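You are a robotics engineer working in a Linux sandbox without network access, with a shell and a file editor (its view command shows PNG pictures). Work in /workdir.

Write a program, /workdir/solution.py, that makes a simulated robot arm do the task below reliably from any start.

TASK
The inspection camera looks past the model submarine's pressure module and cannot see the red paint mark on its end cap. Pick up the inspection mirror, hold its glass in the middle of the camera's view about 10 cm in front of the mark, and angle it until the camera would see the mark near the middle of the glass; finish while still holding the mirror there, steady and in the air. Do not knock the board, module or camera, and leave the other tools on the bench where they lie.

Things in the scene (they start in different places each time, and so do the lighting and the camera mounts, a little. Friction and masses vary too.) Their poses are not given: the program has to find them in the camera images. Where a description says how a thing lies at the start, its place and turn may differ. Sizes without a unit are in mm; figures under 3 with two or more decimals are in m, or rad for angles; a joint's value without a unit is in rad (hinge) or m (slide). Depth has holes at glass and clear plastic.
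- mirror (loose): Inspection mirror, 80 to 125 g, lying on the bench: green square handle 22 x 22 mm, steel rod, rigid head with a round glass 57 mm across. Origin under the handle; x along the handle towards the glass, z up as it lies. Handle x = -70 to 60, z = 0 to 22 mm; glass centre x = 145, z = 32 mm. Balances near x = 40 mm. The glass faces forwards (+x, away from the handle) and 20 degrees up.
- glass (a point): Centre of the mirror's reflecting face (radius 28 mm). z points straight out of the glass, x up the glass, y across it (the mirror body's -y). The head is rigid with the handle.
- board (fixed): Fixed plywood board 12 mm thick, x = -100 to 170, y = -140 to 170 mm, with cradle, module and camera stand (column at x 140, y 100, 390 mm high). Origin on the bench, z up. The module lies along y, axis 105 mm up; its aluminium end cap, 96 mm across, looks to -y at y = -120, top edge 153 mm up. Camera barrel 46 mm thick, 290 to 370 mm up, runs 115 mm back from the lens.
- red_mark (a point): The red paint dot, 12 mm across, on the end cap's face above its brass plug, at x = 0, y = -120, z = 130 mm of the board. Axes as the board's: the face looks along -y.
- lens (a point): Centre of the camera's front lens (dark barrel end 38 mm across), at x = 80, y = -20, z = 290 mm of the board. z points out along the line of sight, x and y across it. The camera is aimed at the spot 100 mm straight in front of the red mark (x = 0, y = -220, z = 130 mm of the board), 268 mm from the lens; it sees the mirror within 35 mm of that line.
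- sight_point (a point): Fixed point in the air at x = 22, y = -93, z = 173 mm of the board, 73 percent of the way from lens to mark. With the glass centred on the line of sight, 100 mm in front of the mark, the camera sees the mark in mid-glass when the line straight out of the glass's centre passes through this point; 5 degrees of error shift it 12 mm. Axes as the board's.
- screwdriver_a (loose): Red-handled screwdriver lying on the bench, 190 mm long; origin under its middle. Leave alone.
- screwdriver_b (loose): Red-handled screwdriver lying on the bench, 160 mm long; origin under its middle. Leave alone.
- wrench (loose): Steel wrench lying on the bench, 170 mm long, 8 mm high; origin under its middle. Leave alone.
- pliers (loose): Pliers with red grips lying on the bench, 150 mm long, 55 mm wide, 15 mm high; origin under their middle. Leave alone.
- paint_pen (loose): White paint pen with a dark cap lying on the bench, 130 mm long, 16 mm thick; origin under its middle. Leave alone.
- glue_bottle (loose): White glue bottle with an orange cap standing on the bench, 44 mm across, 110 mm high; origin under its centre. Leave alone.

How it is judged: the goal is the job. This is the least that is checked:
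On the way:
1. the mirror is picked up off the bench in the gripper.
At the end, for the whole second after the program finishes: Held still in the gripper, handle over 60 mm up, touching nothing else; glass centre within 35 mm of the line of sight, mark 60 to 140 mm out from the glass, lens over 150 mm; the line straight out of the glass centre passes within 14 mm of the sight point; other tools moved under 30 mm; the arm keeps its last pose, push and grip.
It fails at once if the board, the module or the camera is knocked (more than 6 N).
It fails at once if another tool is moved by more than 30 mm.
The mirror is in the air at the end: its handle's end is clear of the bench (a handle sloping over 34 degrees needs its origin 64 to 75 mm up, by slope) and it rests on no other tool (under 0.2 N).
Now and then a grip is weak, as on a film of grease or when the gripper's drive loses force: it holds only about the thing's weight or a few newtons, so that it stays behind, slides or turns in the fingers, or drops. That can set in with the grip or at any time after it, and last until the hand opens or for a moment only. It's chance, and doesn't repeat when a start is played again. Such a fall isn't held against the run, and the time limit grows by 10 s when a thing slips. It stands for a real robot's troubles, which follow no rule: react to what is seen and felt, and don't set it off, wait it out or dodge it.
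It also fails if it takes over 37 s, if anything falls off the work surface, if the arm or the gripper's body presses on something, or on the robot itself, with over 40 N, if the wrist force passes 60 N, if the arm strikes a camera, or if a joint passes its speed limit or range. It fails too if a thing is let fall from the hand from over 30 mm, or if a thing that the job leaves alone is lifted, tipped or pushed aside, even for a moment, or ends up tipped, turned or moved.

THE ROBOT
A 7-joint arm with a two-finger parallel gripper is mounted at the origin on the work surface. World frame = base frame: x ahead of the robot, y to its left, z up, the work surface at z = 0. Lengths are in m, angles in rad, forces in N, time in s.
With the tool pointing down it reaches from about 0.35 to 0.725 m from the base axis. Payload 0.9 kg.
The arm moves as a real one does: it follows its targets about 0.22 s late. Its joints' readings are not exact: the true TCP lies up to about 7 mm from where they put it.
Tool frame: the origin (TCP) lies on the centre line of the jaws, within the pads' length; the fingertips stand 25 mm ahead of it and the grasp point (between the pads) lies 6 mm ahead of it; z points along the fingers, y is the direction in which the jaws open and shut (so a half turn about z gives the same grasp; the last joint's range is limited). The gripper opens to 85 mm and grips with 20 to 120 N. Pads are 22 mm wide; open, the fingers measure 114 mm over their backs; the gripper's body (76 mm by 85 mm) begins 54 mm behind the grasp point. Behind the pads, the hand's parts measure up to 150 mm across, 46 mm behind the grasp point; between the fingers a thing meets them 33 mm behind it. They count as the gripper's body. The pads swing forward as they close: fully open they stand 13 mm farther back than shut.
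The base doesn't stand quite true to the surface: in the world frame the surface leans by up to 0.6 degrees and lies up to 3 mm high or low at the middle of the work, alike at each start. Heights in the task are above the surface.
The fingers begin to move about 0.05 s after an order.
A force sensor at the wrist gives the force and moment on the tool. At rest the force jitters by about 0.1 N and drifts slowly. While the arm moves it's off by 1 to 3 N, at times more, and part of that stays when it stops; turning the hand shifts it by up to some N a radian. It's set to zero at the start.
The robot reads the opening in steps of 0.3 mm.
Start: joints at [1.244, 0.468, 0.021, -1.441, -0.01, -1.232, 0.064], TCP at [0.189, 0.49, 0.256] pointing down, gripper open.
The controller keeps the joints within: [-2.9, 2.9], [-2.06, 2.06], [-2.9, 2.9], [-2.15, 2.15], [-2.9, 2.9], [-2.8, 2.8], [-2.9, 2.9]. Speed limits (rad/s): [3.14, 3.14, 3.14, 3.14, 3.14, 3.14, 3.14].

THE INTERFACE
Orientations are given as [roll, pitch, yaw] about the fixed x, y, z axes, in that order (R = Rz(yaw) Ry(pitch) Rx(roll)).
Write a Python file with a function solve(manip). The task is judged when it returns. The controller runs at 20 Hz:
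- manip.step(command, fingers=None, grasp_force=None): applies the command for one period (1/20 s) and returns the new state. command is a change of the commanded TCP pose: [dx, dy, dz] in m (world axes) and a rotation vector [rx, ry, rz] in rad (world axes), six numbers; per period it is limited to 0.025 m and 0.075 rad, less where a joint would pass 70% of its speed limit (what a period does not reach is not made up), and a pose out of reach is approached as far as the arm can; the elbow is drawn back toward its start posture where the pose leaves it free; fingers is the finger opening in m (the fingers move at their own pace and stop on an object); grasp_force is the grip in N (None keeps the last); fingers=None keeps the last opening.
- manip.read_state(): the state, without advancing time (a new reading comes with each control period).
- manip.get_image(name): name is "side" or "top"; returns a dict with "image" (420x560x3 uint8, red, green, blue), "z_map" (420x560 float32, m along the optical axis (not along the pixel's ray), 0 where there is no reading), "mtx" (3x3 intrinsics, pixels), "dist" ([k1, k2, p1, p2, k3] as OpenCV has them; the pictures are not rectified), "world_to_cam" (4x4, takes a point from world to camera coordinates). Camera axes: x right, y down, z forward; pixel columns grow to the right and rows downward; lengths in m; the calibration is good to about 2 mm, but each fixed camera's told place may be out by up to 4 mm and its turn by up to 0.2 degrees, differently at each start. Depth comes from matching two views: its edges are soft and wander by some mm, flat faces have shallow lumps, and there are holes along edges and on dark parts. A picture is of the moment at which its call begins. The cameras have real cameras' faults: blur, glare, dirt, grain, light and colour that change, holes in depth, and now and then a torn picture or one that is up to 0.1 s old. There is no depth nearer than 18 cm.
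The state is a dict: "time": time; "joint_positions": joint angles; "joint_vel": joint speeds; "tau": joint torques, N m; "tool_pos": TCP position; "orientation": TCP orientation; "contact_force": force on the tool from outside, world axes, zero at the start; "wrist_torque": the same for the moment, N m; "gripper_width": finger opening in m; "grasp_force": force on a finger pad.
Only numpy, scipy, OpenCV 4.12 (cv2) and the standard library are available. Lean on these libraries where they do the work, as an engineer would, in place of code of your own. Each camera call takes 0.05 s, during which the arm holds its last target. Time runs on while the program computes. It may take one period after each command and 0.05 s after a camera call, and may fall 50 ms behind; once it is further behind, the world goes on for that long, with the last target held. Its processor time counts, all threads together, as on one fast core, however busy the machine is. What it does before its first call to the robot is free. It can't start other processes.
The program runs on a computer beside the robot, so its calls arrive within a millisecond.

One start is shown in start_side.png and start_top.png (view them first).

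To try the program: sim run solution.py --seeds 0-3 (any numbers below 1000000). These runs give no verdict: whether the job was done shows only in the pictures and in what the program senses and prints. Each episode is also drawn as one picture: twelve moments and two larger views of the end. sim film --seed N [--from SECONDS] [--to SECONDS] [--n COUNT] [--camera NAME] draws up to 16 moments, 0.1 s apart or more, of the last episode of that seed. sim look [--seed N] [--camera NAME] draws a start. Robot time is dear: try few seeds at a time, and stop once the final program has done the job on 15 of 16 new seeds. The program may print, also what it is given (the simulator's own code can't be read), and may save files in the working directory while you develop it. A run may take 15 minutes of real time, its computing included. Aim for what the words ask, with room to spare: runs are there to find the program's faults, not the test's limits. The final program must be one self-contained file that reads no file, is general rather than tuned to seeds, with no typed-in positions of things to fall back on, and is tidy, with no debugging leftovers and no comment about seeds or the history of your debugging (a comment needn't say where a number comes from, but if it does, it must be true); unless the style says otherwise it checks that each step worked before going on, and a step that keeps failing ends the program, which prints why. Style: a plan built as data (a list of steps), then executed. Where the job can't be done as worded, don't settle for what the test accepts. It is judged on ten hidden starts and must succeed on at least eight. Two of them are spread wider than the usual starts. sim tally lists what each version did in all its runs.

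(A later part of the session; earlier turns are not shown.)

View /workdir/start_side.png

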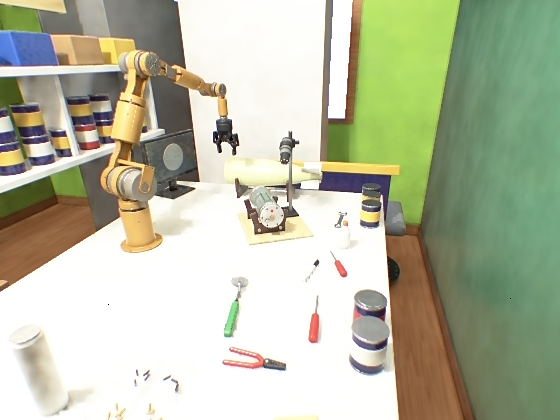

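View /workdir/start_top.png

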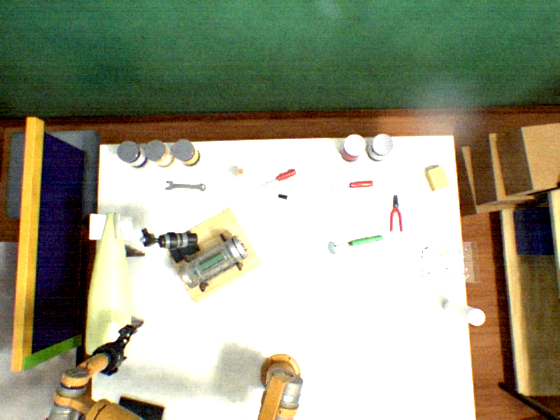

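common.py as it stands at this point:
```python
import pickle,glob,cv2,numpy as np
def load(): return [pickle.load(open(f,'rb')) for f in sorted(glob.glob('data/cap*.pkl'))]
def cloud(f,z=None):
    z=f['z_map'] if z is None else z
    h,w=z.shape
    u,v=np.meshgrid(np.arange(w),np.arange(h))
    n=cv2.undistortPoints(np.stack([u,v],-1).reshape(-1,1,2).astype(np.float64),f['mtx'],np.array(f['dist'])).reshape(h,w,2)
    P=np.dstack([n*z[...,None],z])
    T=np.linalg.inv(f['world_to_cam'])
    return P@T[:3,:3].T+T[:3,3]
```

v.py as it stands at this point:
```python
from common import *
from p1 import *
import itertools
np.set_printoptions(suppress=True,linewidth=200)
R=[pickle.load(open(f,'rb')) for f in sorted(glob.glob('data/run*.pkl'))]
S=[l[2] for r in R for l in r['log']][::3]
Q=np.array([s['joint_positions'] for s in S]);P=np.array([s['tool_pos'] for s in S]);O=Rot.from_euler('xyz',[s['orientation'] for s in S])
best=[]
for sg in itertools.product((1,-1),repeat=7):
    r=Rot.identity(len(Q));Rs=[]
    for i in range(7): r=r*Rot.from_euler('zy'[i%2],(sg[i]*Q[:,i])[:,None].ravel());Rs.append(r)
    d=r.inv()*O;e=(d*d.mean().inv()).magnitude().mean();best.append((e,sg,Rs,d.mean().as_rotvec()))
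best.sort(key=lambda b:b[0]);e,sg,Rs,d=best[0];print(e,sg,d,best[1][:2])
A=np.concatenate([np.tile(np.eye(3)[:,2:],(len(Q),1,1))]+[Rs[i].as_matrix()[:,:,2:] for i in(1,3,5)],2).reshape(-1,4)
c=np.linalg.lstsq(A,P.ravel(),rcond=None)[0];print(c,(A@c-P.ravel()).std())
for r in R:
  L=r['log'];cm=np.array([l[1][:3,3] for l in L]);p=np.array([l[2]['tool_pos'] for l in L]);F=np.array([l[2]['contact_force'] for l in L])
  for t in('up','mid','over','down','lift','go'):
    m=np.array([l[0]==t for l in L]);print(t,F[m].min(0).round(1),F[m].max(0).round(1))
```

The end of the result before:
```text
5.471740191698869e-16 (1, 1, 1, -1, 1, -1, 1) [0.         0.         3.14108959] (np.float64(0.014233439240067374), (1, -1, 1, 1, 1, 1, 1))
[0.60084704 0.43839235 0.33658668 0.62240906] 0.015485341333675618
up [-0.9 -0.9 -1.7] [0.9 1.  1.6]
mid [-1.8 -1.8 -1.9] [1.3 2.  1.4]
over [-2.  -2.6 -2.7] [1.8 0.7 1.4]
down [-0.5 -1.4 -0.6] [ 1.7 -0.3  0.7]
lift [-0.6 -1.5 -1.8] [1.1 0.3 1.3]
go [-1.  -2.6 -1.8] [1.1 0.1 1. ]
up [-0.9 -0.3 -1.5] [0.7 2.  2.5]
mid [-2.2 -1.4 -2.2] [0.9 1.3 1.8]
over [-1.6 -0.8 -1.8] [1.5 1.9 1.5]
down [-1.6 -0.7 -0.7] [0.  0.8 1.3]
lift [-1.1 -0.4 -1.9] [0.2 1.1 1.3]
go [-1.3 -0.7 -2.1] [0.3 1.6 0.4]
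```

```bash
cd /workdir; cat >> v.py <<'E'
A=np.concatenate([np.tile(np.eye(3),(len(Q),1,1))]+[Rs[i].as_matrix() for i in range(7)],2).reshape(-1,24)
c=np.linalg.lstsq(A,P.ravel(),rcond=1e-6)[0];print(c.reshape(-1,3).round(4),(A@c-P.ravel()).std())
E
python3 v.py | tail -9
```

```text
go [-1.3 -0.7 -2.1] [0.3 1.6 0.4]
[[ 0.     -0.      0.1274]
 [ 0.      0.0353  0.1274]
 [-0.      0.0354  0.2204]
 [ 0.     -0.0281  0.2204]
 [-0.     -0.0281  0.1716]
 [ 0.     -0.0219  0.1716]
 [-0.     -0.0219  0.1387]
 [-0.     -0.      0.1387]] 4.1033284380820663e-16
```

```bash
cd /workdir; cat > solution.py <<'E'
"""Pick up the inspection mirror and hold it so that the inspection camera sees the red mark.

Poses are 4x4 matrices in the bench frame: the robot's base frame, levelled so that the bench is
z = 0. The mirror's frame has its origin on the handle's axis, 11 mm above the task's origin.
The job is the list PLAN at the end of the file.
"""
from collections import Counter, namedtuple
from itertools import product

import cv2
import numpy as np
from numpy.linalg import inv, norm
from scipy import ndimage
from scipy.optimize import least_squares
from scipy.spatial import ConvexHull
from scipy.spatial.distance import cdist
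from scipy.spatial.transform import Rotation, Slerp

# The board and what stands on it, in the board's frame.
BOARD_MID, BOARD_HALF, BOARD_TOP = np.array([0.035, 0.015]), np.array([0.135, 0.155]), 0.012
MARK = np.array([0.0, -0.120, 0.130])
LENS = np.array([0.080, -0.020, 0.290])
AIM_SPOT = np.array([0.0, -0.220, 0.130])
SIGHT_POINT = np.array([0.022, -0.093, 0.173])
COLUMN_TOP = np.array([0.140, 0.100, 0.390])
TO_LENS = (LENS - AIM_SPOT) / norm(LENS - AIM_SPOT)

# The mirror, in its own frame.
HANDLE_MID, HANDLE_HALF = np.array([-0.005, 0.0, 0.0]), np.array([0.065, 0.011, 0.011])
HANDLE_ROUNDING = 0.007
GLASS_CENTRE, GLASS_TILT = np.array([0.145, 0.0, 0.021]), np.radians(20)
GRIP_X = 0.038                       # close to the balance point
MIRROR_BALLS = np.array([[x, 0, 0, 0.014] for x in np.linspace(-0.06, 0.115, 8)]
                        + [[*GLASS_CENTRE, 0.031]])

# The robot. Balls (x, y, z, radius) in the tool frame stand for fingers, body and wrist.
PERIOD = 0.05
SHOULDER, WRIST = np.array([0.0, 0.0, 0.255]), np.array([0.0, 0.0, -0.277])
WRIST_REACH = (0.41, 0.735)          # shoulder to wrist, short of the elbow's limits
HAND_BALLS = np.array([[0, 0.015, 0.008, 0.018], [0, -0.015, 0.008, 0.018],
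                       [0, 0.05, -0.04, 0.028], [0, -0.05, -0.04, 0.028],
                       [0, 0, -0.09, 0.05], [*WRIST, 0.13]])
GRIP_FORCE = 60.0
TIME_LIMIT, SLIP_BONUS, REGRIP_TIME = 37.0, 10.0, 18.0

# Spread (x, y, z, roll, pitch, yaw) of the handle's pose about a guess, at the grip point.
ON_BENCH = np.array([0.02, 0.02, 0.02, 0.002, 0.2, 0.2])
SLIPPING = np.array([0.02, 0.006, 0.02, 0.002, 0.2, 0.008])
FIRM = np.array([0.008, 0.006, 0.0025, 0.002, 0.009, 0.008])


class StepFailed(Exception):
    """A step's check did not pass; the message says why."""


# ---------------------------------------------------------------- geometry

def pose(position=(0, 0, 0), rotvec=(0, 0, 0)):
    T = np.eye(4)
    T[:3, :3], T[:3, 3] = Rotation.from_rotvec(rotvec).as_matrix(), position
    return T


def flat(x, y, yaw, z=0.0):
    return pose((x, y, z), (0, 0, yaw))


def raised(T, dz):
    return pose((0, 0, dz)) @ T


def apply(T, points):
    return np.asarray(points, float) @ T[:3, :3].T + T[:3, 3]


def unit(v):
    return v / norm(v, axis=-1, keepdims=True)


def rotvec_of(T):
    return Rotation.from_matrix(T[:3, :3]).as_rotvec()


def heading(T):
    return np.arctan2(T[1, 0], T[0, 0])


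def azimuth(T):
    return np.arctan2(T[1, 3], T[0, 3])


def spin(T):
    """The tool's turn from the radial direction: what the last joint has to supply."""
    return (heading(T) - azimuth(T) + np.pi) % (2 * np.pi) - np.pi


def tilt(tool):
    return np.arccos(np.clip(-tool[2, 2], -1, 1))


def swing(start, goal, count=25):
    """Poses round the base axis that never take the last joint through its half turn."""
    ends = (start, goal)
    polar = np.linspace(*[[azimuth(T), norm(T[:2, 3]), T[2, 3], spin(T)] for T in ends], count)
    lean = Rotation.from_matrix([(flat(0, 0, -heading(T)) @ T)[:3, :3] for T in ends])
    leans = Slerp([0, 1], lean)(np.linspace(0, 1, count)).as_rotvec()
    return [flat(r * np.cos(a), r * np.sin(a), a + s, z) @ pose(rotvec=v)
            for (a, r, z, s), v in zip(polar, leans)]


def balls_at(T, balls):
    return np.c_[apply(T, balls[:, :3]), balls[:, 3]]


def fingertip_reach(opening):
    """How far the fingertips stand ahead of the TCP; they swing back as the hand opens."""
    return 0.025 - 0.013 * (opening / 0.085) ** 2.5


def nudge(x):
    """A small motion (shift, rotation vector) of the mirror about its grip point."""
    return pose((GRIP_X, 0, 0)) @ pose(x[:3], x[3:6]) @ pose((-GRIP_X, 0, 0))


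GLASS = pose(GLASS_CENTRE, (0, -GLASS_TILT, 0))      # x points straight out of the glass
TOOL_DOWN = pose(rotvec=(0, np.pi, 0))


# ---------------------------------------------------------------- cameras

class Camera:
    """One camera's calibration; T takes its points to the bench frame."""

    def __init__(self, frame):
        self.K, self.dist = np.asarray(frame["mtx"], float), np.asarray(frame["dist"], float)
        self.T = inv(frame["world_to_cam"])
        rows, cols = frame["z_map"].shape
        self.rays = self.normalise(np.dstack(np.meshgrid(range(cols), range(rows))))

    def normalise(self, uv):
        xy = cv2.undistortPoints(uv.reshape(-1, 1, 2).astype(np.float32), self.K, self.dist)
        return cv2.convertPointsToHomogeneous(xy).reshape(uv.shape[:-1] + (3,))

    def project(self, points):
        local = apply(inv(self.T), points)
        uv = cv2.projectPoints(local.reshape(-1, 3), np.zeros(3), np.zeros(3), self.K, self.dist)[0]
        return uv.reshape(local.shape[:-1] + (2,))

    def level(self, frames):
        """Fit the bench plane, make it z = 0 and return its (slope x, slope y, height)."""
        view = View(self, frames)
        P = view.points[view.work][::3]
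        P = P[(P[:, 2] < 0.03) & (P[:, 0] > 0.1) & (norm(P[:, :2], axis=1) < 0.75)]
        A, keep = np.c_[P[:, :2], np.ones(len(P))], slice(None)
        for tolerance in (0.010, 0.006, 0.005, 0.005):
            plane = np.linalg.lstsq(A[keep], P[keep, 2], rcond=None)[0]
            keep = abs(A @ plane - P[:, 2]) < tolerance
        self.T = inv(plane_frame(plane)) @ self.T
        return plane

    def align(self, point, uv):
        """Shift the camera sideways so that it sees the point at the pixel uv."""
        ray = unit(self.T[:3, :3] @ self.normalise(uv))
        to_point = point - self.T[:3, 3]
        self.T[:3, 3] += to_point - ray * (to_point @ ray)


def plane_frame(plane):
    return pose((0, 0, plane[2]), (plane[1], -plane[0], 0))


class View:
    """Several pictures of a still scene merged into points and colour cues."""

    def __init__(self, camera, frames):
        self.camera = camera
        depths = np.stack([f["z_map"] for f in frames])
        count = (depths > 0).sum(0)
        self.depth = (depths.sum(0) / np.maximum(count, 1)).astype(np.float32)
        self.valid = (2 * count > len(frames)) & (depths.max(0) - self.depth < 0.02)
        self.points = cv2.transform(camera.rays * self.depth[..., None], camera.T[:3])
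        x, y, self.height = cv2.split(self.points)
        self.work = self.valid & (x > 0) & (np.hypot(x, y) < 0.89) & (self.height > -0.03)
        rgb = np.median([f["image"] for f in frames], axis=0).astype(np.float32)
        self.rgb = rgb / np.median(rgb[self.work & (self.height < 0.02)][::9], axis=0)
        r, g, b = cv2.split(self.rgb)
        self.wood = (r - b) / (r + g + b + 0.15)
        self.green = g - (r + b) / 2 - abs(r - b) / 4
        self.green_mask = (self.green > 0.05) & (g > r) & self.work

    def sample(self, image, points, order=1):
        uv = self.camera.project(points)
        return ndimage.map_coordinates(image, [uv[..., 1], uv[..., 0]], order=order, mode="nearest")

    def depth_gap(self, points):
        """How far behind the points the camera sees a surface (NaN where it has no reading)."""
        seen = self.sample(np.where(self.valid, self.depth, np.nan), points, order=0)
        return seen - apply(inv(self.camera.T), points)[..., 2]

    def edges(self, cue, points, normals, reach, contrast):
        """Points along the normals where the cue steps down, and which of them can be trusted."""
        steps = np.linspace(-reach, reach, 25)
        lines = points[:, None] + steps[:, None] * normals[:, None]
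        profile = self.sample(cue, lines)
        outside = profile[:, -4:].mean(1)
        profile = np.maximum.accumulate(profile[:, ::-1], axis=1)[:, ::-1]    # bridges glare
        rise = profile[:, 3] - outside
        inside = np.clip((profile - outside[:, None]) / np.maximum(rise, 1e-6)[:, None], 0, 1)
        offset = (inside.sum(1) - 0.5) * (steps[1] - steps[0]) - reach
        hidden = (self.depth_gap(lines) < -0.035).any(1)
        good = (rise > contrast) & (abs(outside) < 1.2 * rise) & ~hidden
        return points + offset[:, None] * normals, good


# ---------------------------------------------------------------- finding the board

def search_board(top):
    """Rough (x, y, yaw): match a plan of plywood, camera barrel and end cap to the top view."""
    cell, size, half = 0.008, 0.9, 32
    corner = np.array([0.0, -size])

    def plan_of(mask):
        i, j = ((top.points[mask & top.work][:, :2] - corner) / cell).astype(int).T
        grid = np.zeros((int(2 * size / cell) + 1, int(size / cell) + 1), np.float32)
        grid[j, i] = 1
        return grid

    z = top.height
    seen = np.dstack([plan_of(((top.wood > 0.04) | (z > 0.008)) & (z < 0.022)),
                      plan_of((z > 0.27) & (z < 0.40)), plan_of((z > 0.12) & (z < 0.165))])
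    xy = np.dstack(np.meshgrid(*[np.arange(-half, half + 1) * cell] * 2)) + BOARD_MID
    outside = (abs(xy - BOARD_MID) - BOARD_HALF).max(2)
    module = (abs(xy) < [0.04, 0.12]).all(2)
    barrel = cdist(xy.reshape(-1, 2), np.linspace(LENS, LENS + 0.15 * TO_LENS, 12)[:, :2]).min(1)
    model = np.dstack([1.0 * (outside < 0) - module - ((outside > 0) & (outside < 0.03)),
                       3 * (barrel < 0.023).reshape(outside.shape),
                       2 * (module & (xy[..., 1] < -0.08))]).astype(np.float32)

    def match(degrees):
        turn = cv2.getRotationMatrix2D((half, half), -degrees, 1)
        scores = cv2.matchTemplate(seen, cv2.warpAffine(model, turn, model.shape[:2]), cv2.TM_CCORR)
        _, score, _, place = cv2.minMaxLoc(scores)
        return score, degrees, place

    _, degrees, place = max(map(match, range(0, 360, 6)))
    middle = corner + (np.array(place) + half + 0.5) * cell
    yaw = np.radians(degrees)
    return np.r_[apply(flat(*middle, yaw), [*-BOARD_MID, 0])[:2], yaw]


def locate_board(top):
    """The board's pose, from the colour step and the height step round its outline."""
    normals = np.repeat([[1, 0], [0, 1], [-1, 0], [0, -1]], 40, axis=0)
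    along = np.tile(np.linspace(-0.9, 0.9, 40), 4)[:, None] * normals[:, ::-1]
    rim = np.c_[BOARD_MID + (normals + along) * BOARD_HALF, np.full(len(normals), BOARD_TOP)]
    normals = np.c_[normals, np.zeros(len(normals))]
    cues = [(top.wood, 0.03, 0.001), (np.where(top.valid, top.height, 0), 0.006, 0.004)]
    x = np.r_[search_board(top), 0, 0]
    for reach in (0.026, 0.016, 0.014):
        board = flat(*x[:3])
        found = [top.edges(cue, apply(board, rim), normals @ board[:3, :3].T, reach, contrast)
                 for cue, contrast, _ in cues]

        def residuals(x):
            to_board = inv(flat(*x[:3]))
            return np.concatenate([x[3:] / 0.001] + [
                (((apply(to_board, edge) - rim) * normals).sum(1) - swell)[good] / noise
                for (edge, good), (_, _, noise), swell in zip(found, cues, x[3:])])

        fit = least_squares(residuals, x, loss="cauchy", x_scale=0.01)
        x = fit.x
    board = flat(*x[:3])
    barrel = apply(board, np.linspace(LENS + 0.02 * TO_LENS, LENS + 0.10 * TO_LENS, 9))
    if (abs(fit.fun) < 2).sum() < 70 or (top.depth_gap(barrel) > 0.05).mean() > 0.4:
        raise StepFailed("the board's outline and camera were not found in the top view")
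    return board


def find_mark(side, board):
    """The red mark's pixel in the side view, or None if it does not stand out."""
    half = 7
    corner = np.round(side.camera.project(apply(board, MARK))).astype(int) - half
    r, g, b = cv2.split(side.rgb[corner[1]:, corner[0]:][:2 * half + 1, :2 * half + 1])
    red = r - g - np.maximum(g - b, 0)                                # brass scores low
    red = cv2.GaussianBlur(red - np.median(red), (0, 0), 0.8)
    pixels = np.dstack(np.meshgrid(*[range(2 * half + 1)] * 2))
    _, peak, _, place = cv2.minMaxLoc(red, (norm(pixels - half, axis=2) < 4.2).astype(np.uint8))
    if peak < 0.025:
        return None
    weight = np.maximum(red - 0.4 * peak, 0) * (norm(pixels - place, axis=2) < 3.1)
    return corner + np.average(pixels.reshape(-1, 2), axis=0, weights=weight.ravel())


# ---------------------------------------------------------------- finding the mirror

def handle_distance(points):
    """Signed distance of points in the mirror's frame from the handle's surface."""
    q = abs(points - HANDLE_MID) - (HANDLE_HALF - HANDLE_ROUNDING)
    return norm(np.maximum(q, 0), axis=1) + np.minimum(q.max(1), 0) - HANDLE_ROUNDING


def handle_outline(eye, held):
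    """Points and normals of the handle's outline seen from the eye, clear of any fingers."""
    ray = unit(eye - HANDLE_MID)
    across = unit(np.cross([1, 0, 0], ray))
    along = np.cross(ray, across)
    stations = np.arange(-0.058, 0.015 if held else 0.052, 0.004)
    fan = np.radians(np.arange(-60, 61, 15))[:, None]
    normals = np.vstack([np.repeat([across, -across], len(stations), axis=0)]
                        + [end * np.cos(fan) * along + np.sin(fan) * across
                           for end in ((-1,) if held else (-1, 1))])
    points = (HANDLE_MID + np.clip(8 * normals, -1, 1) * (HANDLE_HALF - HANDLE_ROUNDING)
              + HANDLE_ROUNDING * normals)
    points[:2 * len(stations), 0] = np.tile(stations, 2)
    return points, normals


def measure_handle(view, mirror, held, reach):
    """Outline points (model, seen, normal) and depth points of a handle near the given pose."""
    eye = view.camera.T[:3, 3]
    model, normals = handle_outline(apply(inv(mirror), eye), held)
    normals = normals @ mirror[:3, :3].T
    seen, good = view.edges(view.green, apply(mirror, model), normals, reach, 0.04)
    rays = unit(seen - eye)
    normals = unit(normals - rays * (normals * rays).sum(1, keepdims=True))
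    cloud = view.points[cv2.erode(view.green_mask.view(np.uint8), None) > 0]
    local = apply(inv(mirror), cloud)
    cloud = cloud[(handle_distance(local) < 0.014) & (local[:, 0] < (0.012 if held else 0.06))]
    return model[good], seen[good], normals[good], cloud, unit(cloud - eye)


def fit_handle(views, guess, spread, held, start=None):
    """Fit the handle to all views. Returns its motion from the guess and the outline's support.

    Each view gets five allowances of its own: a shift, the outline's swell and a depth offset.
    """
    allowances = np.tile([0.001, 0.001, 0.001, 0.002, 0.004], len(views))
    x = np.r_[np.zeros(6) if start is None else start, 0 * allowances]
    for reach in (0.018, 0.011, 0.010):
        data = [measure_handle(view, guess @ nudge(x), held, reach) for view in views]

        def residuals(x):
            mirror = guess @ nudge(x)
            to_mirror, outline, surface = inv(mirror), [], []
            for (model, seen, normals, cloud, rays), own in zip(data, x[6:].reshape(-1, 5)):
                gaps = ((seen + own[:3] - apply(mirror, model)) * normals).sum(1)
                outline.append((gaps - own[3]) / 0.002)
                surface.append(handle_distance(apply(to_mirror, cloud + own[4] * rays)) / 0.007)
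            return np.concatenate(outline + surface + [x / np.r_[spread, allowances]])

        fit = least_squares(residuals, x, loss="soft_l1", x_scale=0.01, ftol=1e-4)
        x = fit.x
    return x[:6], int((abs(fit.fun[:sum(len(d[0]) for d in data)]) < 1).sum())


def head_score(views, mirror):
    """How well the depth pictures agree with the head of a mirror at this pose (-1 to 1)."""
    disc = np.array([[-0.002, r * np.cos(a), r * np.sin(a)]
                     for r in (0.008, 0.015, 0.021) for a in np.arange(12) * np.pi / 6])
    gaps = np.concatenate([view.depth_gap(apply(mirror @ GLASS, disc)) for view in views])
    return np.nan_to_num(2 * np.exp(-(gaps / 0.015) ** 2) - 1, nan=-0.3).mean()


def green_bar(view, board):
    """Rough pose of the largest low green thing outside the module, or None."""
    on_board = cv2.transform(view.points, inv(board)[:3])
    mask = view.green_mask & (view.height < 0.07) & (abs(on_board[..., :2]) > [0.05, 0.12]).any(2)
    labels, count = ndimage.label(cv2.dilate(mask.view(np.uint8), np.ones((5, 5))))
    if count == 0:
        return None
    points = view.points[mask & (labels == np.bincount(labels[mask]).argmax())]
    if len(points) < 30:
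        return None
    eye, z = view.camera.T[:3, 3], max(np.median(points[:, 2]) - 0.006, HANDLE_HALF[2])
    points = eye + (points - eye) * ((z - eye[2]) / (points[:, 2:] - eye[2]))
    centre, size, degrees = cv2.minAreaRect(points[:, :2].astype(np.float32))
    return flat(*centre, np.radians(degrees + 90 * (size[1] > size[0])), z)


def locate_mirror(views, board):
    """The pose of the loose mirror, and the quarter turns by which it has rolled over."""
    for view in views:
        bar = green_bar(view, board)
        if bar is None:
            continue
        motion, support = fit_handle(views, bar @ pose(-HANDLE_MID), ON_BENCH, held=False)
        bar = bar @ pose(-HANDLE_MID) @ nudge(motion) @ pose(HANDLE_MID)
        options = []
        for yaw, quarters in product((0, np.pi), range(4)):
            mirror = bar @ flat(0, 0, yaw) @ pose(-HANDLE_MID, (quarters * np.pi / 2, 0, 0))
            sunk = max(0.0, 0.020 - apply(mirror, GLASS_CENTRE)[2])
            score = head_score(views, mirror) - sunk / 0.01 - 0.15 * (quarters > 0)
            options.append((score, quarters, mirror))
        score, quarters, mirror = max(options, key=lambda option: option[0])
        if support >= 50 and score > -0.3:
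            return mirror, quarters
    raise StepFailed("the mirror was not found on the bench")


def locate_held(views, expected):
    """The held handle's motion from where it is expected, however far it has slipped."""
    motion, support = fit_handle(views, expected, SLIPPING, held=True)
    green = apply(inv(expected), np.vstack([view.points[view.green_mask] for view in views]))
    green = green[(norm(green - [GRIP_X, 0, 0], axis=1) < 0.14) & (abs(green[:, 1]) < 0.025)]
    if len(green) < 30:
        return None
    if support < 30 or np.median(handle_distance(apply(inv(nudge(motion)), green))) > 0.006:
        dx, dz = cv2.fitLine(green[:, ::2].astype(np.float32), cv2.DIST_HUBER, 0, 0.01, 0.01)[:2, 0]
        turn = pose(rotvec=(0, -np.arctan(dz / dx), 0))
        local = apply(inv(turn), green)
        grip = [np.percentile(local[:, 0], 2) + 0.068 + GRIP_X, 0, np.median(local[:, 2]) - 0.006]
        start = np.r_[apply(turn, grip) - [GRIP_X, 0, 0], rotvec_of(turn)]
        motion, support = max((motion, support), fit_handle(views, expected, SLIPPING, True, start),
                              key=lambda result: result[1])
    return motion if support >= 20 else None


# ---------------------------------------------------------------- obstacles

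def map_obstacles(top, side, board, mirror, tool):
    """Points on top of everything but the robot and the mirror, one for each 8 mm cell."""
    grey = top.rgb.mean(2)
    thin = cv2.morphologyEx(grey, cv2.MORPH_BLACKHAT, np.ones((5, 5))) > 0.2      # steel shafts
    seen = np.vstack([top.points[top.work & ((cv2.medianBlur(top.height, 3) > 0.009) | thin)],
                      side.points[side.work & (cv2.medianBlur(side.height, 3) > 0.04)]])
    seen = seen[(seen[:, 2] < 0.41) & (norm(seen[:, :2], axis=1) > 0.27)]
    seen = seen[(norm(seen[:, :2] - tool[:2, 3], axis=1) > 0.11) | (seen[:, 2] < tool[2, 3] - 0.05)]
    own = balls_at(mirror, MIRROR_BALLS)
    seen = seen[(cdist(seen, own[:, :3]) > own[:, 3] + 0.014).all(1)]
    span = np.linspace(-1, 1, 21)
    known = np.vstack([[[*(BOARD_MID + BOARD_HALF * uv), BOARD_TOP] for uv in product(span, span)],
                       [[0.048 * u, 0.12 * v, 0.153] for u, v in product(span[::4], span)],
                       np.linspace(LENS, LENS + 0.115 * TO_LENS, 10) + [0, 0, 0.025],
                       [COLUMN_TOP]])
    points = np.vstack([seen, apply(board, known)])
    points[:, 2] = np.maximum(points[:, 2], 0.008)
    points = points[np.argsort(-points[:, 2])]
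    return points[np.unique(np.round(points[:, :2] / 0.008) @ [1000, 1], return_index=True)[1]]


def lift_needed(obstacles, balls, margin):
    """How far the balls must rise to clear the bench and every obstacle by the margin."""
    near = cdist(balls[:, :2], obstacles[:, :2]) < balls[:, 3:] + margin
    floor = (near * obstacles[:, 2]).max(1)
    return (floor + margin - balls[:, 2] + np.minimum(balls[:, 3], 0.05)).max()


# ---------------------------------------------------------------- the arm

class Arm:
    """Smooth, watched motion of the tool in the bench frame."""

    def __init__(self, manip):
        self.manip, self.state = manip, manip.read_state()
        self.bench = np.eye(4)           # the bench frame in the base frame
        self.command = self.tool         # the commanded pose, in the base frame
        self.holding = False

    @property
    def tool(self):
        turn = Rotation.from_euler("xyz", self.state["orientation"]).as_rotvec()
        return inv(self.bench) @ pose(self.state["tool_pos"], turn)

    @property
    def target(self):
        return inv(self.bench) @ self.command

    def step(self, goal=None, **hand):
        goal = self.command if goal is None else self.bench @ goal
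        change = np.r_[goal[:3, 3] - self.command[:3, 3], rotvec_of(goal @ inv(self.command))]
        self.state, self.command = self.manip.step(change, **hand), goal
        if self.holding and self.state["gripper_width"] < 0.012:
            self.holding = False
            raise StepFailed("the mirror slipped out of the fingers")

    def follow(self, waypoints, speed):
        """Move through the waypoints, easing in and out, and stop if the tool meets something."""
        path = np.array([self.target, *waypoints])
        turns = Rotation.from_matrix(path[:, :3, :3])
        spans = np.maximum(norm(np.diff(path[:, :3, 3], axis=0), axis=1) / speed,
                           (turns[1:] * turns[:-1].inv()).magnitude() / 1.2)
        times = np.r_[0, np.cumsum(spans + 1e-6)]
        count, ease = int(times[-1] / PERIOD) + 1, np.hanning(10)[1:-1]
        clock = np.cumsum(np.convolve(np.ones(count), ease))
        clock = np.minimum(clock / clock[-1], 1) * times[-1]
        positions = np.column_stack([np.interp(clock, times, axis) for axis in path[:, :3, 3].T])
        rest = self.state["contact_force"]
        for position, turn in zip(positions, Slerp(times, turns)(clock).as_rotvec()):
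            self.step(pose(position, turn))
            if norm(self.state["contact_force"] - rest) > 15:
                raise StepFailed("the tool met something on its way")

    def settle(self):
        for _ in range(4):
            self.step()
        for _ in range(16):
            before = self.tool
            self.step()
            if abs(self.tool - before).max() < 0.0003:
                return

    def move(self, waypoints, speed):
        """Follow the waypoints, come to rest and check that the tool is at the last one."""
        goal = waypoints[-1]
        for _ in range(2):
            self.follow(waypoints, speed)
            self.settle()
            error = inv(goal) @ self.tool
            if norm(error[:3, 3]) < 0.005 and norm(rotvec_of(error)) < 0.015:
                return
            self.command, waypoints = self.bench @ self.tool, [goal]
        raise StepFailed("the arm cannot reach its goal")

    def press_down(self, stages, force):
        """Descend through (height, speed) stages. Returns the height of a contact, or None."""
        rest = self.state["contact_force"][2]
        for height, speed in stages:
            while self.target[2, 3] > height + 1e-6:
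                self.step(raised(self.target, max(-speed * PERIOD, height - self.target[2, 3])))
                if self.state["contact_force"][2] - rest > force:
                    contact = self.tool[2, 3]
                    self.step(raised(self.target, min(contact + 0.003 - self.target[2, 3], 0.02)))
                    return contact
        return None

    def fingers(self, opening):
        """Order an opening and wait until the fingers stand still."""
        for count in range(24):
            before = self.state["gripper_width"]
            self.step(fingers=opening, grasp_force=GRIP_FORCE)
            if count >= 3 and abs(self.state["gripper_width"] - before) < 0.0005:
                return


# ---------------------------------------------------------------- the steps

class Job:
    """What is known about the scene, and the steps of the plan."""

    def __init__(self, manip):
        self.manip, self.arm = manip, Arm(manip)
        self.deadline = TIME_LIMIT
        self.cameras = {}
        self.board = self.obstacles = None
        self.mirror = None               # where the mirror lies
        self.lies_flat = True            # upright, and on the bench itself
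        self.grasp = self.opening = None
        self.gripped = None              # the mirror in the tool frame, as gripped
        self.in_hand = None              # the same, as last seen
        self.spread = FIRM
        self.goal = None                 # where the mirror is to be held
        self.last_motion = None

    def pictures(self, count):
        frames = {"top": [], "side": []}
        for _, name in product(range(count), frames):
            frames[name].append(self.manip.get_image(name))
        self.arm.state = self.manip.read_state()
        return frames

    def look(self):
        return [View(self.cameras[name], frames) for name, frames in self.pictures(3).items()]

    def body(self, tool, in_hand=None):
        balls = [balls_at(tool, HAND_BALLS)]
        if in_hand is not None:
            balls.append(balls_at(tool @ in_hand, MIRROR_BALLS))
        return np.vstack(balls)

    def travel(self, goal):
        """Swing to the goal in an arch that clears the obstacles."""
        in_hand, margin, speed = (self.in_hand, 0.025, 0.28) if self.arm.holding else (None, 0.045, 0.45)
        path = swing(self.arm.target, goal)
        lifts = [max(0, lift_needed(self.obstacles, self.body(T, in_hand), margin)) for T in path]
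        lifts, last = ndimage.maximum_filter1d(lifts, 3), len(path) - 1
        profile = np.vstack([np.c_[range(len(path)), lifts], [[0, -1], [last, -1]]])
        crest = np.sort(ConvexHull(profile).vertices)[:-2]
        arch = np.interp(range(len(path)), *profile[crest].T)
        self.arm.move([raised(T, dz) for T, dz in zip(path, arch)] + [goal], speed)

    def choose_goal(self, in_hand):
        """A mirror pose that shows the mark, with the tool as upright as reach and room allow.

        The mirror may turn about the line out of its glass, and move up the line of sight.
        """
        options = []
        for shift in (0.0, 0.012, 0.024):
            centre = AIM_SPOT + shift * TO_LENS
            x, y, z = unit(SIGHT_POINT - centre)
            glass = self.board @ flat(*centre[:2], np.arctan2(y, x), centre[2])
            glass = glass @ pose(rotvec=(0, -np.arcsin(z), 0))
            for roll in np.radians(np.arange(-180, 180, 5)):
                mirror = glass @ pose(rotvec=(roll, 0, 0)) @ inv(GLASS)
                tool = mirror @ inv(in_hand)
                reach = norm(apply(tool, WRIST) - SHOULDER)
                origin = apply(mirror, [0, 0, -HANDLE_HALF[2]])
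                if WRIST_REACH[0] < reach < WRIST_REACH[1] and tilt(tool) < 1.1 and origin[2] > 0.075:
                    options.append((tilt(tool) + 25 * shift, mirror, tool))
        options.sort(key=lambda option: option[0])
        for margin, (_, mirror, tool) in product((0.015, 0.006), options):
            if lift_needed(self.obstacles, self.body(tool, in_hand), margin) <= 0:
                return mirror
        raise StepFailed("no pose that shows the mark is free and within reach")

    def survey(self):
        frames = self.pictures(5)
        self.cameras = {name: Camera(shots[0]) for name, shots in frames.items()}
        planes = [self.cameras[name].level(shots) for name, shots in frames.items()]
        self.arm.bench = plane_frame(np.mean(planes, axis=0))
        top, side = [View(self.cameras[name], shots) for name, shots in frames.items()]
        self.board = locate_board(top)
        mark = find_mark(side, self.board)
        if mark is not None:
            side.camera.align(apply(self.board, MARK), mark)

    def find_mirror(self):
        views = self.look()
        mirror, quarters = locate_mirror(views, self.board)
        self.lies_flat = quarters == 0 and abs(mirror[2, 0]) < 0.05 and mirror[2, 3] < 0.019
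        self.mirror = flat(*mirror[:2, 3], heading(mirror), HANDLE_HALF[2]) if self.lies_flat else mirror
        self.obstacles = map_obstacles(*views, self.board, self.mirror, self.arm.tool)
        self.plan_grasp(self.mirror @ pose(rotvec=(-quarters * np.pi / 2, 0, 0)))

    def plan_grasp(self, bar):
        """Choose the place, opening and half turn of a grasp on a handle whose z is up."""
        x, y, z = apply(inv(bar), self.obstacles).T
        options = []
        for place, opening in product(GRIP_X - np.array([0, 0.01, 0.02, 0.035]), (0.058, 0.050, 0.042)):
            in_way = (abs(x - place) < 0.020) & (abs(y) < opening / 2 + 0.024) & (z > -0.008)
            options.append((in_way.sum() + 100 * (GRIP_X - place) - 100 * opening, place, opening))
        _, place, self.opening = min(options)
        tip_clearance = 0.0035 if self.lies_flat else 0.007
        height = fingertip_reach(2 * HANDLE_HALF[1]) - HANDLE_HALF[2] + tip_clearance
        grasps = [bar @ flat(place, 0, yaw, height) @ TOOL_DOWN for yaw in (0, np.pi)]
        carry = self.choose_goal(inv(grasps[0]) @ self.mirror) @ inv(self.mirror)
        self.grasp = min(grasps, key=lambda T: max(abs(spin(T)), abs(spin(carry @ T))))

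    def reach_over(self):
        self.arm.step(fingers=self.opening)
        self.travel(raised(self.grasp, 0.07))
        if abs(self.arm.state["gripper_width"] - self.opening) > 0.004:
            raise StepFailed("the fingers did not open as ordered")

    def straddle(self):
        """Lower the fingers round the handle; on the bare bench, feel for its true height."""
        arm, height = self.arm, self.grasp[2, 3]
        arm.follow([raised(self.grasp, 0.026)], 0.15)
        if self.lies_flat:
            tips = fingertip_reach(self.opening)
            contact = arm.press_down([(tips + 0.012, 0.03), (tips - 0.018, 0.012)], force=4.0)
            if contact is None or contact > tips + 0.013:
                raise StepFailed("the fingertips did not meet the bench where it should be")
            arm.bench = arm.bench @ pose((0, 0, contact - tips))
        elif arm.press_down([(height, 0.02)], force=3.5) is not None:
            raise StepFailed("the fingertips met something beside the handle")
        arm.step(self.grasp)
        arm.settle()

    def grip(self):
        self.arm.fingers(0.0)
        width = self.arm.state["gripper_width"]
        self.gripped = self.in_hand = inv(self.arm.tool) @ self.mirror
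        self.spread = FIRM if self.lies_flat else 2 * FIRM
        self.arm.holding = width > 0.012
        if not 0.017 < width < 0.026:
            raise StepFailed(f"the fingers closed to {width * 1000:.0f} mm, not on the handle")

    def check_hold(self, turn_limit, slide_limit):
        """See and feel how the mirror sits in the hand; a bad grip fails while there is time to redo it."""
        views = self.look()
        expected = self.arm.tool @ self.gripped
        motion = locate_held(views, expected)
        if motion is None:
            raise StepFailed("the handle cannot be seen in the hand")
        turn, slide = abs(motion[4]), max(abs(motion[2]), abs(motion[0]) / 2.5)
        if turn > 3 * turn_limit or slide > 2 * slide_limit:
            self.deadline = TIME_LIMIT + SLIP_BONUS
        trouble = None
        if turn > turn_limit or slide > slide_limit:
            trouble = f"the mirror turned {np.degrees(turn):.0f} degrees and slid {slide * 1000:.0f} mm"
            self.in_hand = self.gripped @ nudge(motion)
        else:
            self.in_hand = self.gripped @ nudge(fit_handle(views, expected, self.spread, True, motion)[0])
        if self.arm.state["grasp_force"] < GRIP_FORCE / 4:
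            trouble = "the grip has lost its force"
        if trouble and self.arm.state["time"] + REGRIP_TIME < self.deadline:
            raise StepFailed(trouble)
        return motion

    def lift(self):
        self.arm.move([raised(self.arm.target, 0.10)], 0.2)
        self.check_hold(turn_limit=np.radians(5), slide_limit=0.009)

    def carry(self):
        self.goal = self.choose_goal(self.in_hand)
        self.travel(self.goal @ inv(self.in_hand))

    def aim(self):
        self.last_motion = self.check_hold(turn_limit=np.radians(3), slide_limit=0.006)
        self.arm.move([self.goal @ inv(self.in_hand)], 0.05)

    def confirm(self):
        motion = self.check_hold(turn_limit=np.radians(3.5), slide_limit=0.007)
        tail = HANDLE_MID - [HANDLE_HALF[0], 0, 0]
        creep = norm(apply(nudge(motion), tail) - apply(nudge(self.last_motion), tail))
        glass = inv(self.board) @ self.arm.tool @ self.in_hand @ GLASS
        miss = norm(apply(inv(glass), SIGHT_POINT)[1:])
        off_line = norm(np.cross(glass[:3, 3] - AIM_SPOT, TO_LENS))
        report = (f"glass {norm(glass[:3, 3] - MARK) * 1000:.0f} mm from the mark, "
                  f"{off_line * 1000:.1f} mm off the line of sight, aimed {miss * 1000:.1f} mm "
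                  f"from the sight point, handle moved {creep * 1000:.1f} mm in the hand")
        if miss > 0.005 or off_line > 0.008 or creep > 0.004:
            raise StepFailed(report)
        print(report)

    def put_down(self):
        """Lay a mirror that is still in the hand on the nearest clear bench, and let go."""
        arm = self.arm
        if not arm.holding:
            self.deadline = TIME_LIMIT + SLIP_BONUS
            return
        if arm.tool[2, 3] > self.grasp[2, 3] + 0.02:
            home = self.mirror @ inv(self.in_hand)
            excess = rotvec_of(inv(home) @ self.grasp)
            home = home @ pose(rotvec=excess * max(0, 1 - 0.5 / max(norm(excess), 1e-6)))
            here = flat(*arm.tool[:2, 3], heading(arm.tool)) @ inv(flat(*home[:2, 3], heading(home)))
            spot = next((T for T in swing(here @ home, home, 12) if self.is_clear(T)), home)
            rise = max(0.0, lift_needed(self.obstacles, self.body(spot, self.in_hand), 0.0))
            self.travel(raised(spot, rise + 0.015))
            arm.press_down([(spot[2, 3] - 0.010, 0.02)], force=6.0)
        arm.holding = False
        arm.fingers(self.opening)

    def is_clear(self, tool):
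        balls = self.body(tool, self.in_hand)
        balls = balls[balls[:, 2] < 0.05]
        reach = norm(apply(tool, WRIST) - SHOULDER)
        return (WRIST_REACH[0] < reach < WRIST_REACH[1]
                and (cdist(balls[:, :2], self.obstacles[:, :2]) > balls[:, 3:] + 0.035).all())

    def stand_aside(self):
        """Back away and swing out of the cameras' view of the mirror."""
        arm = self.arm
        arm.step(fingers=self.opening)
        arm.follow([raised(arm.target, max(0.0, 0.12 - arm.target[2, 3]))], 0.3)
        turn = azimuth(arm.target) - 0.6
        self.travel(flat(0.44 * np.cos(turn), 0.44 * np.sin(turn), turn + spin(arm.target), 0.2)
                    @ pose(rotvec=(np.pi, 0, 0)))


# ---------------------------------------------------------------- the plan

# After a failure the plan goes on at the step named by `on_failure`, up to `tries` failures.
Step = namedtuple("Step", "name action on_success on_failure tries")

PLAN = [
    Step("survey", Job.survey, "find mirror", "survey", 3),
    Step("find mirror", Job.find_mirror, "reach over", "find mirror", 4),
    Step("reach over", Job.reach_over, "straddle", "stand aside", 2),
    Step("straddle", Job.straddle, "grip", "stand aside", 3),
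    Step("grip", Job.grip, "lift", "put down", 3),
    Step("lift", Job.lift, "carry", "put down", 4),
    Step("carry", Job.carry, "aim", "put down", 3),
    Step("aim", Job.aim, "confirm", "put down", 3),
    Step("confirm", Job.confirm, None, "aim", 4),
    Step("put down", Job.put_down, "stand aside", "put down", 3),
    Step("stand aside", Job.stand_aside, "find mirror", "stand aside", 2),
]


def solve(manip):
    steps, failures, job = {step.name: step for step in PLAN}, Counter(), Job(manip)
    step = PLAN[0]
    while step is not None:
        try:
            step.action(job)
            step = steps.get(step.on_success)
        except StepFailed as why:
            failures[step.name] += 1
            print(f"{job.arm.state['time']:.1f} s, {step.name} failed: {why}")
            if failures[step.name] >= step.tries:
                print(f"Giving up: '{step.name}' failed {step.tries} times.")
                return
            step = steps[step.on_failure]
    print(f"Done at {job.arm.state['time']:.1f} s.")
E
cat > off.py <<'E'
from common import *
from solution import *
import time,sys
np.set_printoptions(suppress=True,linewidth=200)
class Fake:
    def __init__(s,d): s.d=d;s.i={'top':0,'side':0}
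    def read_state(s): return s.d['state']
    def get_image(s,n): s.i[n]+=1; return s.d[n][s.i[n]%len(s.d[n])]
def fm(x): return np.r_[x[:3]*1e3,np.degrees(x[3:6])].round(1)
if __name__=='__main__':
  ims=[]
  for d in load():
    j=Job(Fake(d));t=time.time();j.survey();t1=time.time();j.find_mirror();t2=time.time()
    V=j.look()
    print(round(t1-t,2),round(t2-t1,2),'board',j.board[:2,3].round(4),round(heading(j.board),4),'mirror',j.mirror[:2,3].round(4),round(heading(j.mirror),3),j.lies_flat,j.opening,(inv(j.mirror)@j.grasp)[:3,3].round(4),round(spin(j.grasp),2),len(j.obstacles))
    print('   head',[[round(head_score(V,j.mirror@flat(0,0,y)@pose(rotvec=(q*np.pi/2,0,0))),2) for q in range(4)] for y in(0,np.pi)],fit_handle(V,j.mirror,ON_BENCH,False)[1], 'tilt',np.degrees(tilt(j.choose_goal(inv(j.grasp)@j.mirror)@inv(j.mirror)@j.grasp)).round(1))
    im=np.full((450,800,3),255,np.uint8)
    f=lambda p:(int(400-p[1]*500),int(450-p[0]*500))
    for p in j.obstacles[::-1]: cv2.circle(im,f(p),2,[int(c) for c in cv2.applyColorMap(np.uint8([[min(255,p[2]*600)]]),cv2.COLORMAP_TURBO)[0,0]],-1)
    for b in balls_at(j.mirror,MIRROR_BALLS): cv2.circle(im,f(b),int(b[3]*500),(0,160,0))
    ims.append(im)
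  cv2.imwrite('pics/zt.png',np.vstack([np.hstack(ims[i:i+2]) for i in(0,2,4)]))
  for r in [pickle.load(open(f,'rb')) for f in sorted(glob.glob('data/run*.pkl'))]:
    j=Job(Fake(r['start']));j.survey()
    G=r['G'].copy();G[2,3]-=.011
    for ph in('lift','final'):
        j.manip=Fake(r[ph]);V=j.look();j.arm.bench=r['W'];M=j.arm.tool@inv(G);M=raised(M,r['G'][2,3]*0)
        G2=G.copy();G2[2,3]=.0184;M=raised(j.arm.tool@inv(G2),.0294-r['G'][2,3])
        t=time.time();m=locate_held(V,M);t1=time.time();print(ph,fm(m),fm(fit_handle(V,M,FIRM,True,m)[0]),round(t1-t,2))
        for dev in([0,0,.008,0,0,0],[.02,0,0,0,.15,0],[0,0,0,0,-.5,0],[0.01,0,0.01,0,.9,0]):
            E=M@inv(nudge(np.array(dev)));m=locate_held(V,E);print('    ',dev,None if m is None else fm(np.r_[(T:=pose((-GRIP_X,0,0))@inv(M)@E@nudge(m)@pose((GRIP_X,0,0)))[:3,3],rotvec_of(T)]))
E
OMP_NUM_THREADS=1 python3 off.py
```

View /workdir/pics/zt.png

```text
0.49 0.15 board [0.3814 0.2395] 0.2918 mirror [ 0.4587 -0.3447] 1.298 True 0.058 [ 0.038  -0.      0.0171] -1.26 2706
   head [[np.float64(0.4), np.float64(0.28), np.float64(-0.38), np.float64(0.15)], [np.float64(-0.9), np.float64(-0.09), np.float64(0.15), np.float64(-0.06)]] 146 tilt 1.6
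0.45 0.15 board [0.4456 0.1987] 0.54 mirror [ 0.5049 -0.3672] 1.47 True 0.058 [0.038  0.     0.0171] -1.1 2701
   head [[np.float64(0.78), np.float64(0.22), np.float64(-0.48), np.float64(0.09)], [np.float64(-0.85), np.float64(-0.04), np.float64(0.12), np.float64(-0.02)]] 148 tilt 1.6
0.42 0.13 board [0.5222 0.2434] 0.7215 mirror [ 0.463  -0.3972] 1.909 True 0.058 [ 0.038  -0.      0.0171] -0.56 2808
   head [[np.float64(0.02), np.float64(-0.15), np.float64(-0.79), np.float64(-0.0)], [np.float64(-0.74), np.float64(-0.17), np.float64(-0.11), np.float64(0.1)]] 144 tilt 5.0
0.41 0.13 board [0.393  0.2512] 0.2509 mirror [ 0.5622 -0.2855] 2.433 True 0.058 [0.038  0.     0.0171] -0.25 2671
   head [[np.float64(0.36), np.float64(0.02), np.float64(-0.6), np.float64(0.11)], [np.float64(-0.9), np.float64(-0.09), np.float64(0.03), np.float64(-0.04)]] 148 tilt 1.6
0.41 0.13 board [0.5373 0.1392] 0.3898 mirror [ 0.3622 -0.2526] 1.279 True 0.058 [ 0.038  -0.      0.0171] -1.34 2754
   head [[np.float64(0.41), np.float64(0.05), np.float64(-0.55), np.float64(-0.0)], [np.float64(-0.72), np.float64(0.01), np.float64(0.07), np.float64(-0.11)]] 148 tilt 1.6
0.43 0.15 board [0.5385 0.1053] 0.2906 mirror [ 0.5044 -0.3687] 1.504 True 0.058 [ 0.038  -0.      0.0171] -1.06 2718
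   head [[np.float64(0.51), np.float64(0.34), np.float64(-0.42), np.float64(0.2)], [np.float64(-0.92), np.float64(-0.14), np.float64(0.07), np.float64(-0.03)]] 148 tilt 1.6
lift [ 3.2 -0.8 -0.1  0.  -0.8  0. ] [ 3.  -0.8 -0.6  0.  -0.2 -0. ] 0.04
     [0, 0, 0.008, 0, 0, 0] [ 3.2 -0.8 -0.2  0.  -0.7  0. ]
     [0.02, 0, 0, 0, 0.15, 0] [-29.   -0.7   0.1  -0.   -1.9   0.2]
     [0, 0, 0, 0, -0.5, 0] [ 3.  -0.9 -4.4  0.1  5.6  0.2]
     [0.01, 0, 0.01, 0, 0.9, 0] [ 3.2 -0.8 -0.  -0.  -0.8  0. ]
final [ 0.1 -4.1 -3.   0.   1.5  0.1] [ 0.1 -4.4 -0.9 -0.   0.1  0. ] 0.05
     [0, 0, 0.008, 0, 0, 0] [ 0.1 -4.1 -2.9  0.   1.4  0.1]
     [0.02, 0, 0, 0, 0.15, 0] [-21.9  -4.3   1.6  -0.   -2.8   0. ]
     [0, 0, 0, 0, -0.5, 0] [-0.1 -2.1 -7.   0.  17.9  0.1]
     [0.01, 0, 0.01, 0, 0.9, 0] [-0.  -4.1 -2.7 -0.   1.4  0.1]
lift [-8.4  6.6  2.7 -0.  -1.  -0.1] [-7.1  7.   0.7 -0.  -0.1 -0.1] 0.06
     [0, 0, 0.008, 0, 0, 0] [-8.4  6.6  2.6 -0.  -1.  -0.1]
     [0.02, 0, 0, 0, 0.15, 0] [-19.9   7.2   4.3   0.   -3.2  -0.1]
     [0, 0, 0, 0, -0.5, 0] [15.7  3.4 -3.4  0.1 16.1  0.4]
     [0.01, 0, 0.01, 0, 0.9, 0] [-8.3  6.7  2.7  0.1 -1.1 -0.1]
final [ 0.1 -0.1  3.3  0.  -1.9  0. ] [ 0.3 -0.5  1.   0.  -0.2 -0.1] 0.04
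     [0, 0, 0.008, 0, 0, 0] [-0.1 -0.3  3.6  0.  -2.5 -0. ]
     [0.02, 0, 0, 0, 0.15, 0] [-0.8 -0.1  3.9  0.  -2.3  0. ]
     [0, 0, 0, 0, -0.5, 0] [ 1.2  0.6 -0.2 -0.  10.1 -0.1]
     [0.01, 0, 0.01, 0, 0.9, 0] [-0.7 -0.1  3.8 -0.  -2.3  0. ]
```

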